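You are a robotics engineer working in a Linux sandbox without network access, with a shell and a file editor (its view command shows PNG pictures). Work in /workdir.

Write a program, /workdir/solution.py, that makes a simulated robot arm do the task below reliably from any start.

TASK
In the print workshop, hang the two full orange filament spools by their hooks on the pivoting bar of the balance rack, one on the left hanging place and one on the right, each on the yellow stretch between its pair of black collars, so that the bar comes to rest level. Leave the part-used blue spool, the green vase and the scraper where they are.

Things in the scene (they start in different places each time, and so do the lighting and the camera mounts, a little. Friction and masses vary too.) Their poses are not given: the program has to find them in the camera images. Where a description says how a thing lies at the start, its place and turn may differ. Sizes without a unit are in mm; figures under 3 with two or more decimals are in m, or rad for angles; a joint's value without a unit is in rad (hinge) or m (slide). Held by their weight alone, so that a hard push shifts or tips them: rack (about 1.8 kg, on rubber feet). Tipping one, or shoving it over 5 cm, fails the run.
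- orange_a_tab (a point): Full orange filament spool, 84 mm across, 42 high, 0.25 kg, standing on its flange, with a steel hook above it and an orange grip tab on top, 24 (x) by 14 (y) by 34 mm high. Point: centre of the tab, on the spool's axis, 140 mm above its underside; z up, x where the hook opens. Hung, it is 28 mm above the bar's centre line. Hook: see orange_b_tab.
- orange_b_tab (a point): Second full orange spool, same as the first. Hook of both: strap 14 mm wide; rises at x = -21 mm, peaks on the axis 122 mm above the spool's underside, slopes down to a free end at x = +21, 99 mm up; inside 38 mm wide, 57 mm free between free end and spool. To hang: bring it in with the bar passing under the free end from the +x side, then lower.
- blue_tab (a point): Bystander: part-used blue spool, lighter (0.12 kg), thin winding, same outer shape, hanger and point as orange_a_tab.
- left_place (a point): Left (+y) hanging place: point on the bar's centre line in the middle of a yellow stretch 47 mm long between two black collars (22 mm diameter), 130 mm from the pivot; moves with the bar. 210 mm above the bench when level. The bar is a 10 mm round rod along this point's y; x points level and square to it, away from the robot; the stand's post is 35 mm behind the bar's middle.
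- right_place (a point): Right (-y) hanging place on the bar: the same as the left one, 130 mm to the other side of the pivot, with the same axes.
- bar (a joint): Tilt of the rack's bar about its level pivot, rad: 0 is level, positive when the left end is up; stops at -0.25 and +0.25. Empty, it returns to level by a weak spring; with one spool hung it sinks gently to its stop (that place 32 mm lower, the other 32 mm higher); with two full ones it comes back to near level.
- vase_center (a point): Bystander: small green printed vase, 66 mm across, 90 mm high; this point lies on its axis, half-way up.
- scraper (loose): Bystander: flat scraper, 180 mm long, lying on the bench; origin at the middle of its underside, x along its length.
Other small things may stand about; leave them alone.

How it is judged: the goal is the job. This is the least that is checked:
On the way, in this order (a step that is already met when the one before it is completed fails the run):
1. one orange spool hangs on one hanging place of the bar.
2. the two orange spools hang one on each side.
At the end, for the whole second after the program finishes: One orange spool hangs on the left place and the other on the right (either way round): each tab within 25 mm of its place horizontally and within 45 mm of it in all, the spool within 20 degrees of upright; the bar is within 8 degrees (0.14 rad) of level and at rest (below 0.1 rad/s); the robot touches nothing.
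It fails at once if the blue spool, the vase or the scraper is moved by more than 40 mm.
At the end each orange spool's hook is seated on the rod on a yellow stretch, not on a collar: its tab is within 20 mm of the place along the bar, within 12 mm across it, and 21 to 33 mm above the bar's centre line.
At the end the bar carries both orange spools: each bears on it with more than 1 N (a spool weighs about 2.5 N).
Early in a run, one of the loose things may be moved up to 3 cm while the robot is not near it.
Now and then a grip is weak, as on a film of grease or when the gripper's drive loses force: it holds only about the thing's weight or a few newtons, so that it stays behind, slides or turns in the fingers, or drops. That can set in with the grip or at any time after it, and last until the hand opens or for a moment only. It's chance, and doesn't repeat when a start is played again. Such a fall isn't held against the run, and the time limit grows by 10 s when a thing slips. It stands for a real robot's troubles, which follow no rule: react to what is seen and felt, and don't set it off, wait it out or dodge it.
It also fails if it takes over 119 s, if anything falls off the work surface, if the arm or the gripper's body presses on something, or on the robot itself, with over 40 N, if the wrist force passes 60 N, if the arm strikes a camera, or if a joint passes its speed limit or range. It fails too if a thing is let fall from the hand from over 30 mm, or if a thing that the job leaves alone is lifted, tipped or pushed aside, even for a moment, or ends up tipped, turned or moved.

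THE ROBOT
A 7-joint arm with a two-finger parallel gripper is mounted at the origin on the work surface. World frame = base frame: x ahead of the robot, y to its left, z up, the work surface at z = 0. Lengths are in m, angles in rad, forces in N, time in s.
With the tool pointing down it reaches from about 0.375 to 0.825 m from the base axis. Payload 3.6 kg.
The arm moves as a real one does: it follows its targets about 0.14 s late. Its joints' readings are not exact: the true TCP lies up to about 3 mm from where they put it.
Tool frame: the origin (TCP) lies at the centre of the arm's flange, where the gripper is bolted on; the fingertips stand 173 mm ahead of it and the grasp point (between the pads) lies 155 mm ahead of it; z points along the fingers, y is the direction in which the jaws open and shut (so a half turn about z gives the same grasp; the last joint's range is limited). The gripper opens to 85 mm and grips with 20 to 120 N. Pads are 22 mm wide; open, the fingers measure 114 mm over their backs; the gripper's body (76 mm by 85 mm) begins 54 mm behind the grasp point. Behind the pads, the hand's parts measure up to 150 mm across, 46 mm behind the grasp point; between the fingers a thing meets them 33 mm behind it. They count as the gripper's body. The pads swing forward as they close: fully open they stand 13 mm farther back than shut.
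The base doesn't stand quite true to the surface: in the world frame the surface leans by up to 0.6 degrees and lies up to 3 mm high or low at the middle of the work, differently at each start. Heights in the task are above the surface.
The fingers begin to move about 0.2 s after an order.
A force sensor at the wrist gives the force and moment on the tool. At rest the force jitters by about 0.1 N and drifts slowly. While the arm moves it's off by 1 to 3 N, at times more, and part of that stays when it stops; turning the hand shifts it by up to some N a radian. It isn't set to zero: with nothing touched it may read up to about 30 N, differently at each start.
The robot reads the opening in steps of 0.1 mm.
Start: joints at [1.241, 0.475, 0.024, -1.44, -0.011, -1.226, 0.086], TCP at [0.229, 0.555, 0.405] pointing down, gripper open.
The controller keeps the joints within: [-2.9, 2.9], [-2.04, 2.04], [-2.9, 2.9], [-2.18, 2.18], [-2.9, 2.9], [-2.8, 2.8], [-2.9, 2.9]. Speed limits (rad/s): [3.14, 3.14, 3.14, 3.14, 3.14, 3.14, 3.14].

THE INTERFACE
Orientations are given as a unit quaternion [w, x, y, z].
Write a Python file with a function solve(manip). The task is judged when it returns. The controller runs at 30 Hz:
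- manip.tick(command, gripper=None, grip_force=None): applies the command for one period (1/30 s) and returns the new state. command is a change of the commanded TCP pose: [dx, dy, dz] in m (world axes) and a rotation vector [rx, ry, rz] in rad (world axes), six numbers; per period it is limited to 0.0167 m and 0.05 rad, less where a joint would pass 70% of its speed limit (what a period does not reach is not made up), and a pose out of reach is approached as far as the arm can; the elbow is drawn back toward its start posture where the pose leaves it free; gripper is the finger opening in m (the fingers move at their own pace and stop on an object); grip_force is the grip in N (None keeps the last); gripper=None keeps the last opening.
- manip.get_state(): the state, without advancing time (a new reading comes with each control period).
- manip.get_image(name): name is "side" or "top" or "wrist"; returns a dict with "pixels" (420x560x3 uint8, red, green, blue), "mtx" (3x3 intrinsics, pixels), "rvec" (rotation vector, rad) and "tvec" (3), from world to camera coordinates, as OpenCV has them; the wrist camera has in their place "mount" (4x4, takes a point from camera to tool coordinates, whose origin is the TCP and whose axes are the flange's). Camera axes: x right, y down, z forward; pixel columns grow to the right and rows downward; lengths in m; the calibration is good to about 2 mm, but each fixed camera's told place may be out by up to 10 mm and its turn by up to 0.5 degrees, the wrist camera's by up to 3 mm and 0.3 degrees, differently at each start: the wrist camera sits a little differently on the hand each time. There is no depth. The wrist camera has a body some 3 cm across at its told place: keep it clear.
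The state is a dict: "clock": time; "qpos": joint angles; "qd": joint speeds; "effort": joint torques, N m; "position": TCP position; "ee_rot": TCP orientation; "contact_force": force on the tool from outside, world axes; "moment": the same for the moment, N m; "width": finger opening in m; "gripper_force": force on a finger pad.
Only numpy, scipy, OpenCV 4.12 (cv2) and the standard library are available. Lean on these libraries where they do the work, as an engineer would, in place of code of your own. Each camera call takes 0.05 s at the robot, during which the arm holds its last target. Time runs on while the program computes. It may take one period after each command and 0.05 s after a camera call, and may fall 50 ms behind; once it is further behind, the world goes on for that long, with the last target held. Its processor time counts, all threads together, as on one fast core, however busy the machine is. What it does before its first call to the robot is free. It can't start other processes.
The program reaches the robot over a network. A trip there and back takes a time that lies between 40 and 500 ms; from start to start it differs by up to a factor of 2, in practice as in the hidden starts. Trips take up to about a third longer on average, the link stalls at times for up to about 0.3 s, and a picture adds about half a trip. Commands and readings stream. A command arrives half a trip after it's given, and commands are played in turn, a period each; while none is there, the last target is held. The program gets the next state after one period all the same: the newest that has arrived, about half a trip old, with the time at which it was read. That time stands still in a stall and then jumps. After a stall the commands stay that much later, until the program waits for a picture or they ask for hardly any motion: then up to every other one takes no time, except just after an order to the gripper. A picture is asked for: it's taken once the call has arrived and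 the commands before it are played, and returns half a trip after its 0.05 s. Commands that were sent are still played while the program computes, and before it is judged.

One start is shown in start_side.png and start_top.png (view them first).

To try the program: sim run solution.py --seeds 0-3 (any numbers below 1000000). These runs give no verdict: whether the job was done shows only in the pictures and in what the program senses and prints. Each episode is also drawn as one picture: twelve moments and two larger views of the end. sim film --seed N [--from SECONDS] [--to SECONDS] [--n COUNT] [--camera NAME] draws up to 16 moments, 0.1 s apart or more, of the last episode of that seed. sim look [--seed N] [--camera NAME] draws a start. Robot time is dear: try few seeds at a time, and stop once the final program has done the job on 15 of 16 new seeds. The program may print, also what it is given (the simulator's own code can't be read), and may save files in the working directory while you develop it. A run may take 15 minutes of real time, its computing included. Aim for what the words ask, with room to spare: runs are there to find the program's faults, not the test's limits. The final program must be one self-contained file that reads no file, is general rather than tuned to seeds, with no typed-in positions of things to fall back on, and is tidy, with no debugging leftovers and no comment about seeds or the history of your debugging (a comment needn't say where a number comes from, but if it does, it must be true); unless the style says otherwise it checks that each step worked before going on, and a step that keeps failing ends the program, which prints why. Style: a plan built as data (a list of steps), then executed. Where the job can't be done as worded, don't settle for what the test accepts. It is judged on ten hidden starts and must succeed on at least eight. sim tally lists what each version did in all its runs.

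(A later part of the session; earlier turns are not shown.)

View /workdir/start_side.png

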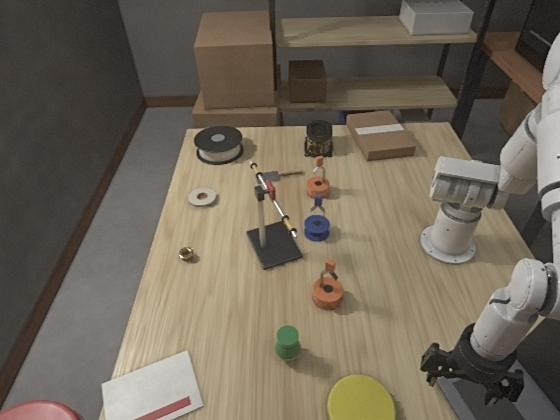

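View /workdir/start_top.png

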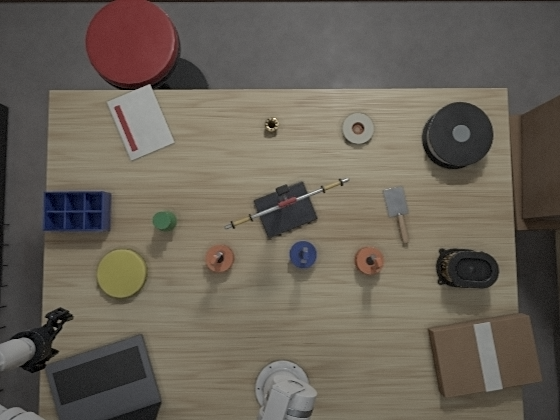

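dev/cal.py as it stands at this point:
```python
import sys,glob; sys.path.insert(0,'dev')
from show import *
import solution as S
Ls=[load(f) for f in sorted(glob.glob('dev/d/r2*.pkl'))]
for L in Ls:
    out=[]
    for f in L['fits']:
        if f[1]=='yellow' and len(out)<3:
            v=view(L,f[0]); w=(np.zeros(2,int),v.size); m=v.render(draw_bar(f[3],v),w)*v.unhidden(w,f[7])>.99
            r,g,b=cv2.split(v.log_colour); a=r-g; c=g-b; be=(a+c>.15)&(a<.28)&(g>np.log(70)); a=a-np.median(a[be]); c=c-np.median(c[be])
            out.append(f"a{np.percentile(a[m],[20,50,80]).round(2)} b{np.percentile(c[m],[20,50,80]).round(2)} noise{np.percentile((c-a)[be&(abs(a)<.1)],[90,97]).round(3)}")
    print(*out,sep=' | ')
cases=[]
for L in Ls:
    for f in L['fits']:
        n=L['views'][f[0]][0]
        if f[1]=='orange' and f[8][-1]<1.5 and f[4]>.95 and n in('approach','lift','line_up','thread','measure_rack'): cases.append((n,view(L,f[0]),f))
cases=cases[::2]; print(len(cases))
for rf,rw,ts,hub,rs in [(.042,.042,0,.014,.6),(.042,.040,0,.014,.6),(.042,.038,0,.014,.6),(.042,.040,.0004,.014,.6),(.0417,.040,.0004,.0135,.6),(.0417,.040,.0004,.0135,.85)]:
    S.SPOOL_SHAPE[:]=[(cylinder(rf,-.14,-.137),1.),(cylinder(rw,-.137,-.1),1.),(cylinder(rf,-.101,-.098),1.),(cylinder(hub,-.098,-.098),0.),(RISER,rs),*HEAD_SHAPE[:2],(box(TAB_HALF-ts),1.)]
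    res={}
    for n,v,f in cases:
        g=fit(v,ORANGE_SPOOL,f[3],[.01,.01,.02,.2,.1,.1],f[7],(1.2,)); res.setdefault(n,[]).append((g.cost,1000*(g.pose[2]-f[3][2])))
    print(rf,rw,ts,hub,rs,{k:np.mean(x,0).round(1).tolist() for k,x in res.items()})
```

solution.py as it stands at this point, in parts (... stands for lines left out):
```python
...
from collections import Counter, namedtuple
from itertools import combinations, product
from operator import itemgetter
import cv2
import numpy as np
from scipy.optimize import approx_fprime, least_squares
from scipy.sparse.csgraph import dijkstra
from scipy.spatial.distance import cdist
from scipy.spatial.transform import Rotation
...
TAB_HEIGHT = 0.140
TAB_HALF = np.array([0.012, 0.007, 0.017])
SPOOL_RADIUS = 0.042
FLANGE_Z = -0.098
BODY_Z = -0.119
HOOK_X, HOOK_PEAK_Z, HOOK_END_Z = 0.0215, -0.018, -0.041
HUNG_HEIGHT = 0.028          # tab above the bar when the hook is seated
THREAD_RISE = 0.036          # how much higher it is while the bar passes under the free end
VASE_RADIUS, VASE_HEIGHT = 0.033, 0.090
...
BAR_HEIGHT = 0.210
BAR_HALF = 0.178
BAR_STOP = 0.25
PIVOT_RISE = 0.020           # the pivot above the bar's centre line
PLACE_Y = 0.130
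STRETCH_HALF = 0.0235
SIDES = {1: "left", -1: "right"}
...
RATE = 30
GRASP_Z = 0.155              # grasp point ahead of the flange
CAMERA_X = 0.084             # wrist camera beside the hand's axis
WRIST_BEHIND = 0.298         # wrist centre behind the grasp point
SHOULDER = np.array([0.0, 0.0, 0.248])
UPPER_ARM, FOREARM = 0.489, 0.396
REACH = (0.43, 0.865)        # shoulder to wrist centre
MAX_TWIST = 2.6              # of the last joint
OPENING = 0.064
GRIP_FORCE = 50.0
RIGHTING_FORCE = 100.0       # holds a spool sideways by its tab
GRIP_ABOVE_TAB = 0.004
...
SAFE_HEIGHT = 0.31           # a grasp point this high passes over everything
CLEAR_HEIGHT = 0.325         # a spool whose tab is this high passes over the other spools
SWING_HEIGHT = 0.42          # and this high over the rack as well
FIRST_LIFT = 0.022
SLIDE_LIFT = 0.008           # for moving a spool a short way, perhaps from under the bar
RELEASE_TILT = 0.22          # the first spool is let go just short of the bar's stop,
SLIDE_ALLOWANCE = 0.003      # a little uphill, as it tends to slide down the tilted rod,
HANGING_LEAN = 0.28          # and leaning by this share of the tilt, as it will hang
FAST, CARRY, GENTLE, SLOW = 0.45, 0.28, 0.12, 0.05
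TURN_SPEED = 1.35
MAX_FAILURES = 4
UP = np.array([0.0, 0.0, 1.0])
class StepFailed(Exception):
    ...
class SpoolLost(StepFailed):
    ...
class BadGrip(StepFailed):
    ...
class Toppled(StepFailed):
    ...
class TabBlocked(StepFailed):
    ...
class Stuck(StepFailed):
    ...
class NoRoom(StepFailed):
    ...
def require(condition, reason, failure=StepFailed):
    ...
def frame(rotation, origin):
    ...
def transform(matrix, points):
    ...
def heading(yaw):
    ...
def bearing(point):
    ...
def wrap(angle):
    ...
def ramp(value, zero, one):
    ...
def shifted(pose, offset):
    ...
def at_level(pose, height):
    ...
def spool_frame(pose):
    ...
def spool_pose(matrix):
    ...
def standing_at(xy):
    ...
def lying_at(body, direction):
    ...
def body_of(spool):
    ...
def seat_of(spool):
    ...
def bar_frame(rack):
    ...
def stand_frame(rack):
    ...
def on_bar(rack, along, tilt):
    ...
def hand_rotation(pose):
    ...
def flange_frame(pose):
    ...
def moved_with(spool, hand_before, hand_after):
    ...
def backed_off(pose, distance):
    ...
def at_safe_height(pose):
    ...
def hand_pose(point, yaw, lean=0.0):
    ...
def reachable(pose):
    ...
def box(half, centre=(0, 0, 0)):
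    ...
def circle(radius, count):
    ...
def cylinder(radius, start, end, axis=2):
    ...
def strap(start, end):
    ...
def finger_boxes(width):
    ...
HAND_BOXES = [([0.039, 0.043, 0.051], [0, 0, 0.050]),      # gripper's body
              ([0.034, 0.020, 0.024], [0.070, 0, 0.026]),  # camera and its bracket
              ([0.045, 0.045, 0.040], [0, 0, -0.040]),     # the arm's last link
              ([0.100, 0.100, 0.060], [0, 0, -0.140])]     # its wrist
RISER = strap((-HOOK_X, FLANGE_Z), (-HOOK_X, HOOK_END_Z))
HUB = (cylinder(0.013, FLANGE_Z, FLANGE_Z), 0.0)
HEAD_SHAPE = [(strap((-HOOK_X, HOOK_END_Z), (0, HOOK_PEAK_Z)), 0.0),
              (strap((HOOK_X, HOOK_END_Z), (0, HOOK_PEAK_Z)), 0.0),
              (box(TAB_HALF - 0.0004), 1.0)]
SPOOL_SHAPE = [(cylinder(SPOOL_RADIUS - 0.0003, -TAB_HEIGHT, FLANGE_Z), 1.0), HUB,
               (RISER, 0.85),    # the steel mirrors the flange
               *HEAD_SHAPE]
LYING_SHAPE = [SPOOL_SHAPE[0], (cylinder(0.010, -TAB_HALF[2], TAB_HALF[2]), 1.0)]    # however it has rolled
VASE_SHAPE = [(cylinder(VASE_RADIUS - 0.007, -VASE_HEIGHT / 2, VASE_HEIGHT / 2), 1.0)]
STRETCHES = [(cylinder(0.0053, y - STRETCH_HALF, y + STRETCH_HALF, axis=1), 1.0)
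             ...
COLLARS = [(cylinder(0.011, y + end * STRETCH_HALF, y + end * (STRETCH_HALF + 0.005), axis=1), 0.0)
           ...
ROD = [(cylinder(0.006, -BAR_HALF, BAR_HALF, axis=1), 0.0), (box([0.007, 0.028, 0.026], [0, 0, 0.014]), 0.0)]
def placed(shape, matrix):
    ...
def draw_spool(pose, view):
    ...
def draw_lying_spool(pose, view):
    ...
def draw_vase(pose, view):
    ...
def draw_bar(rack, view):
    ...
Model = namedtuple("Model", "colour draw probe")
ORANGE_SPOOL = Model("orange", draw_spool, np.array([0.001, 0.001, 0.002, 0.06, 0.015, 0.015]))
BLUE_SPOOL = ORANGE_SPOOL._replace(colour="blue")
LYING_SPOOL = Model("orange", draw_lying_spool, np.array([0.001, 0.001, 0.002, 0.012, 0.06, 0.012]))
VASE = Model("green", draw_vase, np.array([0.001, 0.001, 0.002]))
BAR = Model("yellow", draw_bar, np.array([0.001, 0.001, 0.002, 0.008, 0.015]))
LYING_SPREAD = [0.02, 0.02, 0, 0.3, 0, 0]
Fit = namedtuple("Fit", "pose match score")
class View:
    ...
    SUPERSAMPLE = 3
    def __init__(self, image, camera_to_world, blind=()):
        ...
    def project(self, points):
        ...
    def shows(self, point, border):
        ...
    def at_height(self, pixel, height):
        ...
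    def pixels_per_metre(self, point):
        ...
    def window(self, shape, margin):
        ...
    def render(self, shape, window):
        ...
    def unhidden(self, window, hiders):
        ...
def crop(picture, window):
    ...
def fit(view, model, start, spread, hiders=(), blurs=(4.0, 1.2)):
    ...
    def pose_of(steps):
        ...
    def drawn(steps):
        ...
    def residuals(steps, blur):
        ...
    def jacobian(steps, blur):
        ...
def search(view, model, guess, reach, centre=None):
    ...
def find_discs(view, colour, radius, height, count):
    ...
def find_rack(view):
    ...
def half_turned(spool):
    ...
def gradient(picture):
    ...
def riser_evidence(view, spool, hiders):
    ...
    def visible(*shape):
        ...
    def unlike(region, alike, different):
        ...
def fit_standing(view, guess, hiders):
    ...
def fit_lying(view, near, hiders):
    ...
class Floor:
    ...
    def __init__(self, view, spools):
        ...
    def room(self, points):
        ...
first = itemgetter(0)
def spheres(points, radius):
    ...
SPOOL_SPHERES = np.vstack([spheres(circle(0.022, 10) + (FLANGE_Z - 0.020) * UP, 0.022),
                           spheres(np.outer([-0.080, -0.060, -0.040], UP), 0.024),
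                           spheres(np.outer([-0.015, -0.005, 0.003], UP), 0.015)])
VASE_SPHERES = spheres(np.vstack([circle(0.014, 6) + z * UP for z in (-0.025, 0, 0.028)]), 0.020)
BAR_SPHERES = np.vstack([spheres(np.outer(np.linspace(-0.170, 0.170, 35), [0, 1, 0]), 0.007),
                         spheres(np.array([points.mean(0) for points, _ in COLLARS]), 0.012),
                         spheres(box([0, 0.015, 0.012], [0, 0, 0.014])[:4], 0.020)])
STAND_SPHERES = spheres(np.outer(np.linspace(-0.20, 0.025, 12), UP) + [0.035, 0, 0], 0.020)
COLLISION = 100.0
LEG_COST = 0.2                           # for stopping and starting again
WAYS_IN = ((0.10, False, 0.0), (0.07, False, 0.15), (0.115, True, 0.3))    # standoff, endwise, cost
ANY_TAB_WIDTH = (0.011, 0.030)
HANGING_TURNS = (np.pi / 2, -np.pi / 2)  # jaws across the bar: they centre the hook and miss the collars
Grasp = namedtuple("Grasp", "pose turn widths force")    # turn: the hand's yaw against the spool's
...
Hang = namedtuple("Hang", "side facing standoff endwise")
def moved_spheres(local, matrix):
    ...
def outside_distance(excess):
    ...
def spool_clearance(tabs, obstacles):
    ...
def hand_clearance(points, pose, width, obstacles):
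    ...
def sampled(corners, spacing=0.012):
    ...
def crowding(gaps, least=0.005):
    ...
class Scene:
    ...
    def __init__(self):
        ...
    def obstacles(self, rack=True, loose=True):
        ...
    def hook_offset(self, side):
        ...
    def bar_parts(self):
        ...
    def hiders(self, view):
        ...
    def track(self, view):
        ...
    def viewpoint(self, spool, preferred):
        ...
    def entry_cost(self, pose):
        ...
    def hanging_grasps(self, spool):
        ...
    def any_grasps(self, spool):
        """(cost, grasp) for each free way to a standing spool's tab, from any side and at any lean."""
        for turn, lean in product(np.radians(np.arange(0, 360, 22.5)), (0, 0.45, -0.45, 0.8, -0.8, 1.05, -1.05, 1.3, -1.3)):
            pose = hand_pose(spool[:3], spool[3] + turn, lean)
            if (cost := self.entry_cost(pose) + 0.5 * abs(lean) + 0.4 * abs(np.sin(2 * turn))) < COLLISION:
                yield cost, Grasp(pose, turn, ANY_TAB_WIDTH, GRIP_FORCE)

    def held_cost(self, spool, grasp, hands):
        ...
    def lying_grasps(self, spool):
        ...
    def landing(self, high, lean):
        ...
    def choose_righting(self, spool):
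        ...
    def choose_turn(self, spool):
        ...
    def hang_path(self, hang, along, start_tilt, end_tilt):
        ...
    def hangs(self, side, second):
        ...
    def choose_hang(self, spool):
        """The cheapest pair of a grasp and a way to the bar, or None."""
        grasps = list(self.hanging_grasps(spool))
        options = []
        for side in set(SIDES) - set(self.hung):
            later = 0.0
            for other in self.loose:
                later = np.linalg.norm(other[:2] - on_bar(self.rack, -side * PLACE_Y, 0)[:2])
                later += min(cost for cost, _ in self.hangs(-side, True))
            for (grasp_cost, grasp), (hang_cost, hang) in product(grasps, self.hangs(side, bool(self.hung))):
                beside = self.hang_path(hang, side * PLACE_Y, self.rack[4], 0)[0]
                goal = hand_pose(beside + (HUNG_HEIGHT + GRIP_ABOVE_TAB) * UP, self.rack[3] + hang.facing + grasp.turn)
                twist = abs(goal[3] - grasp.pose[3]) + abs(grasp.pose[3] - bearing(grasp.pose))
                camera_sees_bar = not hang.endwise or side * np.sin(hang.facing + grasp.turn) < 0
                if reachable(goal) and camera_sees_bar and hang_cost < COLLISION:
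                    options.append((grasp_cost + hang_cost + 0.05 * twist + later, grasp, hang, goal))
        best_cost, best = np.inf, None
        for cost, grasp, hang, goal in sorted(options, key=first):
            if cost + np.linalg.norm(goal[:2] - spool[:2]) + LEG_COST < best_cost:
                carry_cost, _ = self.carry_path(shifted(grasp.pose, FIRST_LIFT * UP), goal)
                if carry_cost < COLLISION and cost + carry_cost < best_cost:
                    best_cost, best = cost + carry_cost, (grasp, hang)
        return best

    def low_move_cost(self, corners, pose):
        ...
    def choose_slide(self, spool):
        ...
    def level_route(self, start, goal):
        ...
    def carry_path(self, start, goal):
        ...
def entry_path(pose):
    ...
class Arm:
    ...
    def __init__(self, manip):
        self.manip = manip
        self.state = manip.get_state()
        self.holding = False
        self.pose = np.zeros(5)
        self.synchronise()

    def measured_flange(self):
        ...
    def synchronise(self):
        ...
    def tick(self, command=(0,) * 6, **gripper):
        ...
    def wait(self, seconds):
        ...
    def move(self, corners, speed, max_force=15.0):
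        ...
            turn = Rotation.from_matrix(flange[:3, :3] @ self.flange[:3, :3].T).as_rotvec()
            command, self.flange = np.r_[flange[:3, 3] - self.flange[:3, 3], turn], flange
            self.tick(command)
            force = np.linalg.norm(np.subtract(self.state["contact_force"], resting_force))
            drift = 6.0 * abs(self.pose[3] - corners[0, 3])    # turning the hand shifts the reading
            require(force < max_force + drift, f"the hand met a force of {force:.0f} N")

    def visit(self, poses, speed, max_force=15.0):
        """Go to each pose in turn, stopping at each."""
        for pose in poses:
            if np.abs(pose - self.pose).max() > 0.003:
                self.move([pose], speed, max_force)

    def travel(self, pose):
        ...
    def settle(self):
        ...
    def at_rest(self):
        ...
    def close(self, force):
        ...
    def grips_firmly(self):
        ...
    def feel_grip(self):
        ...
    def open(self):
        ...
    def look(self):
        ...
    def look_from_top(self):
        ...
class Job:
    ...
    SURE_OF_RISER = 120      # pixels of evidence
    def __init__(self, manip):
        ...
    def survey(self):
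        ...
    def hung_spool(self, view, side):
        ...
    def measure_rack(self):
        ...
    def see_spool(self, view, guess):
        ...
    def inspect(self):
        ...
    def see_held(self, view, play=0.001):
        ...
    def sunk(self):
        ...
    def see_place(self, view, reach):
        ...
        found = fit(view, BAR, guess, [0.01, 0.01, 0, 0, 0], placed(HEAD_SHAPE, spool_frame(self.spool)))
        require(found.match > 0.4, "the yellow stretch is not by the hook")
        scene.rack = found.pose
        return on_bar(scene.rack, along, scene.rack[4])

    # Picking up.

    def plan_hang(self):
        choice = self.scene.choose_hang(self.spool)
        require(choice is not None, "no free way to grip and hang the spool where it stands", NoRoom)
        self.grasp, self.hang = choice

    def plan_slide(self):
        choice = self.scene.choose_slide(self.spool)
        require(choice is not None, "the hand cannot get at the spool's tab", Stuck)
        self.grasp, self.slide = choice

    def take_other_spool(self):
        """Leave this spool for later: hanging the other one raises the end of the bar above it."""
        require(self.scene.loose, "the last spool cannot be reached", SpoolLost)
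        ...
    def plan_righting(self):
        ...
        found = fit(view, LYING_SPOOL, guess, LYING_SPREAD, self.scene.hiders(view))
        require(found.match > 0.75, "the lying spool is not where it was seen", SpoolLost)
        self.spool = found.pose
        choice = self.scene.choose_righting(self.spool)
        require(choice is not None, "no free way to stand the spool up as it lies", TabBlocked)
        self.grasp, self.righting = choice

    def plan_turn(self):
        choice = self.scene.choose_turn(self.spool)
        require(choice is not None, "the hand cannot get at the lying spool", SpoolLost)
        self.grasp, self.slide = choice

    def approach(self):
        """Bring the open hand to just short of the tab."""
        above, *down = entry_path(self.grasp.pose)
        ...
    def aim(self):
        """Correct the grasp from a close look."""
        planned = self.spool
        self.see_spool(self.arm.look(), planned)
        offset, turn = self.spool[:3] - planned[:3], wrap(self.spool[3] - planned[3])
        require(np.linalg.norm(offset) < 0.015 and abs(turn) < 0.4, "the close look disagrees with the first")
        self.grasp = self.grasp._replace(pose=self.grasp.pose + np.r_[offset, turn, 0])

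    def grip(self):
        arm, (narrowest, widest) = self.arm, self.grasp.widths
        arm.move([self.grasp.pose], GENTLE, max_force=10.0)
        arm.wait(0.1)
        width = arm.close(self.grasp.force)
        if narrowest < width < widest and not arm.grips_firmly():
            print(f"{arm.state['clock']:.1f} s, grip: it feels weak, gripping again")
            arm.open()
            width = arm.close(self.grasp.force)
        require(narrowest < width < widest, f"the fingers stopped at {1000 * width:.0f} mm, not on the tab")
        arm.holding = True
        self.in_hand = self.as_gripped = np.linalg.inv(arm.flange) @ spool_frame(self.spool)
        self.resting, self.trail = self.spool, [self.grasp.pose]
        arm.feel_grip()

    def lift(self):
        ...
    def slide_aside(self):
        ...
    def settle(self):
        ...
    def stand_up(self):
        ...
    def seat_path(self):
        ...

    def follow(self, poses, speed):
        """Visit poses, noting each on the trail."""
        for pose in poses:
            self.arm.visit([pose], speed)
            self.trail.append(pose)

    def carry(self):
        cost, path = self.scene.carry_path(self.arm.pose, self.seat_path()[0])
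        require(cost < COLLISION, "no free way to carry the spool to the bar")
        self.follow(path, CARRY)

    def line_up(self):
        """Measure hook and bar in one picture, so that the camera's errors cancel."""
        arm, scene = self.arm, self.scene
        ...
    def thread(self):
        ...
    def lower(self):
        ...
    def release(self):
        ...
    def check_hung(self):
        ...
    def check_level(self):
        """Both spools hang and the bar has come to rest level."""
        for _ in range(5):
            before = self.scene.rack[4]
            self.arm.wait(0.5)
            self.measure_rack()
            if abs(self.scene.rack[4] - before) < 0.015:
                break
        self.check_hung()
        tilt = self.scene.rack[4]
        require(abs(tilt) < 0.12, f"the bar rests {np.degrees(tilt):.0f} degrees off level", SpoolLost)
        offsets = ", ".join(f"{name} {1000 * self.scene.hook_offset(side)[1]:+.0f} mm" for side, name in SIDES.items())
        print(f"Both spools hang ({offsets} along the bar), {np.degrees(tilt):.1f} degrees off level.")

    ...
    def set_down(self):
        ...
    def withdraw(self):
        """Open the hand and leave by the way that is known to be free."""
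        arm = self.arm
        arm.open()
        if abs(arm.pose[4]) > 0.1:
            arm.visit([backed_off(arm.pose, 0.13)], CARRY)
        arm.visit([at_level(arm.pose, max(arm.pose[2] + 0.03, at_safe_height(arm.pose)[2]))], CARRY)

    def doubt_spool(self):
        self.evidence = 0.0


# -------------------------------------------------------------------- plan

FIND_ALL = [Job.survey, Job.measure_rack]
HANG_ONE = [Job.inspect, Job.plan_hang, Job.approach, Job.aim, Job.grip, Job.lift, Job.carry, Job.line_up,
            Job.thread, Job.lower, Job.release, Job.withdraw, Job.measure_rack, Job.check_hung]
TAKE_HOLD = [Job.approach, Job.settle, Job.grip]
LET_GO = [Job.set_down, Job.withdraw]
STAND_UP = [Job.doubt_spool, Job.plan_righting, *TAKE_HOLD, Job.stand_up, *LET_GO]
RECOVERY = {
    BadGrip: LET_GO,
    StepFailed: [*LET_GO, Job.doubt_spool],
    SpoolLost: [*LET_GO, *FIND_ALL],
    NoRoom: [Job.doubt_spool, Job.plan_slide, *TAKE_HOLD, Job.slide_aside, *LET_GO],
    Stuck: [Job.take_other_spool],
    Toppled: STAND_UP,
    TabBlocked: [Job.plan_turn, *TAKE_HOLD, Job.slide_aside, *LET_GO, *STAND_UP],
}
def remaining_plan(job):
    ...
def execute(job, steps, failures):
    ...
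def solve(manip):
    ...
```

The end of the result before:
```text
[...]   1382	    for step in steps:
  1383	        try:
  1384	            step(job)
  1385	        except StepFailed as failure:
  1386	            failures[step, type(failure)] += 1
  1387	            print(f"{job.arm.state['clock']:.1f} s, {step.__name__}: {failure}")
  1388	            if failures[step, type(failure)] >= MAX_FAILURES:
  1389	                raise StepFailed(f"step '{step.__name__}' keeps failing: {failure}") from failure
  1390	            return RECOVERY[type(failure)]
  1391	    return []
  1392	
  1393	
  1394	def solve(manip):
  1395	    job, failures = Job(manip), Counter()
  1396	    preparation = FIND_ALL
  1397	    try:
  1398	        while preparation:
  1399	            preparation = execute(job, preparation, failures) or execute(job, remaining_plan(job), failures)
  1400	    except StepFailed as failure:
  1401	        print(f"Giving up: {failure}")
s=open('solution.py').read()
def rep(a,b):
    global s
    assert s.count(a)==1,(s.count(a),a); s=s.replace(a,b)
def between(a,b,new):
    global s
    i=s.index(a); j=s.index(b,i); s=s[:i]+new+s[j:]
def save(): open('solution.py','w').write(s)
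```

```bash
cd /workdir && cat > dev/e9.py <<'EOF'
exec(open('dev/ed.py').read())
rep('''        for turn, lean in product(np.radians(np.arange(0, 360, 22.5)), (0, 0.45, -0.45, 0.8, -0.8, 1.05, -1.05, 1.3, -1.3)):
''','''        leans = (0, 0.45, -0.45, 0.8, -0.8, 1.05, -1.05, 1.3, -1.3)
        for turn, lean in product(np.radians(np.arange(0, 360, 22.5)), leans):
''')
rep("later += min(cost for cost, _ in self.hangs(-side, True))","later += min((cost for cost, _ in self.hangs(-side, True)), default=COLLISION)")
rep("        self.pose = np.zeros(5)\n","        self.flange = self.pose = None\n")
rep("def visit(self, poses, speed, max_force=15.0):","def visit(self, poses, speed):")
rep("self.move([pose], speed, max_force)","self.move([pose], speed)")
rep("    def plan_hang(self):\n",'    def plan_hang(self):\n        """Choose the grasp and the way to the bar."""\n')
rep("    def plan_slide(self):\n",'    def plan_slide(self):\n        """Choose how to move a hemmed-in spool to where it has room."""\n')
rep("    def plan_turn(self):\n",'    def plan_turn(self):\n        """Choose how to turn a lying spool so that its tab is free."""\n')
rep("    def grip(self):\n",'    def grip(self):\n        """Close on the spool, and check the opening and the force."""\n')
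rep("    def carry(self):\n",'    def carry(self):\n        """Take the spool to just beside its place."""\n')
rep("    def doubt_spool(self):\n",'    def doubt_spool(self):\n        """Have the spool inspected afresh."""\n')
rep('''        self.check_hung()
        tilt =''','''        require(len(self.scene.hung) == 2, "a spool is missing from the bar", SpoolLost)
        self.check_hung()
        tilt =''')
save()
EOF
python3 dev/e9.py && awk 'length>120{print FILENAME": "FNR}' solution.py; python3 -m pyflakes solution.py 2>&1 | head; python3 -c "import solution"; md5sum solution.py; sim run solution.py --seeds 100-103
```

```text
655f4c14d318e16c6b009ba23f255b7b  solution.py
seed 100: ran (52.93 s, 1.62 s of it while the program computed)
  peaks (forces smoothed over 0.04 s; joint_speed as a share of its limit): {'wrist_N': 6.46, 'joint_speed': 0.34}
  printed:
    Both spools hang (left +1 mm, right +1 mm along the bar), -1.6 degrees off level.
seed 101: ran (52.84 s, 1.56 s of it while the program computed)
  peaks (forces smoothed over 0.04 s; joint_speed as a share of its limit): {'wrist_N': 6.27, 'joint_speed': 0.4}
  printed:
    Both spools hang (left -0 mm, right +3 mm along the bar), -1.4 degrees off level.
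seed 102: ran (72.89 s, 3.12 s of it while the program computed)
  peaks (forces smoothed over 0.04 s; joint_speed as a share of its limit): {'wrist_N': 3.2, 'joint_speed': 0.69}
  printed:
    6.6 s, plan_hang: no free way to grip and hang the spool where it stands
    Both spools hang (left -3 mm, right +1 mm along the bar), 0.4 degrees off level.
seed 103: ran (64.76 s, 2.05 s of it while the program computed)
  peaks (forces smoothed over 0.04 s; joint_speed as a share of its limit): {'wrist_N': 7.43, 'joint_speed': 0.7}
  printed:
    6.8 s, plan_hang: no free way to grip and hang the spool where it stands
    Both spools hang (left +15 mm, right -10 mm along the bar), -0.4 degrees off level.
seed 100 drawn, picture: /workdir/pics/film_30_100.png
seed 101 drawn, picture: /workdir/pics/film_30_101.png
seed 102 drawn, picture: /workdir/pics/film_30_102.png
seed 103 drawn, picture: /workdir/pics/film_30_103.png
4 run
```

View /workdir/pics/film_30_100.png

View /workdir/pics/film_30_101.png

View /workdir/pics/film_30_102.png

View /workdir/pics/film_30_103.png

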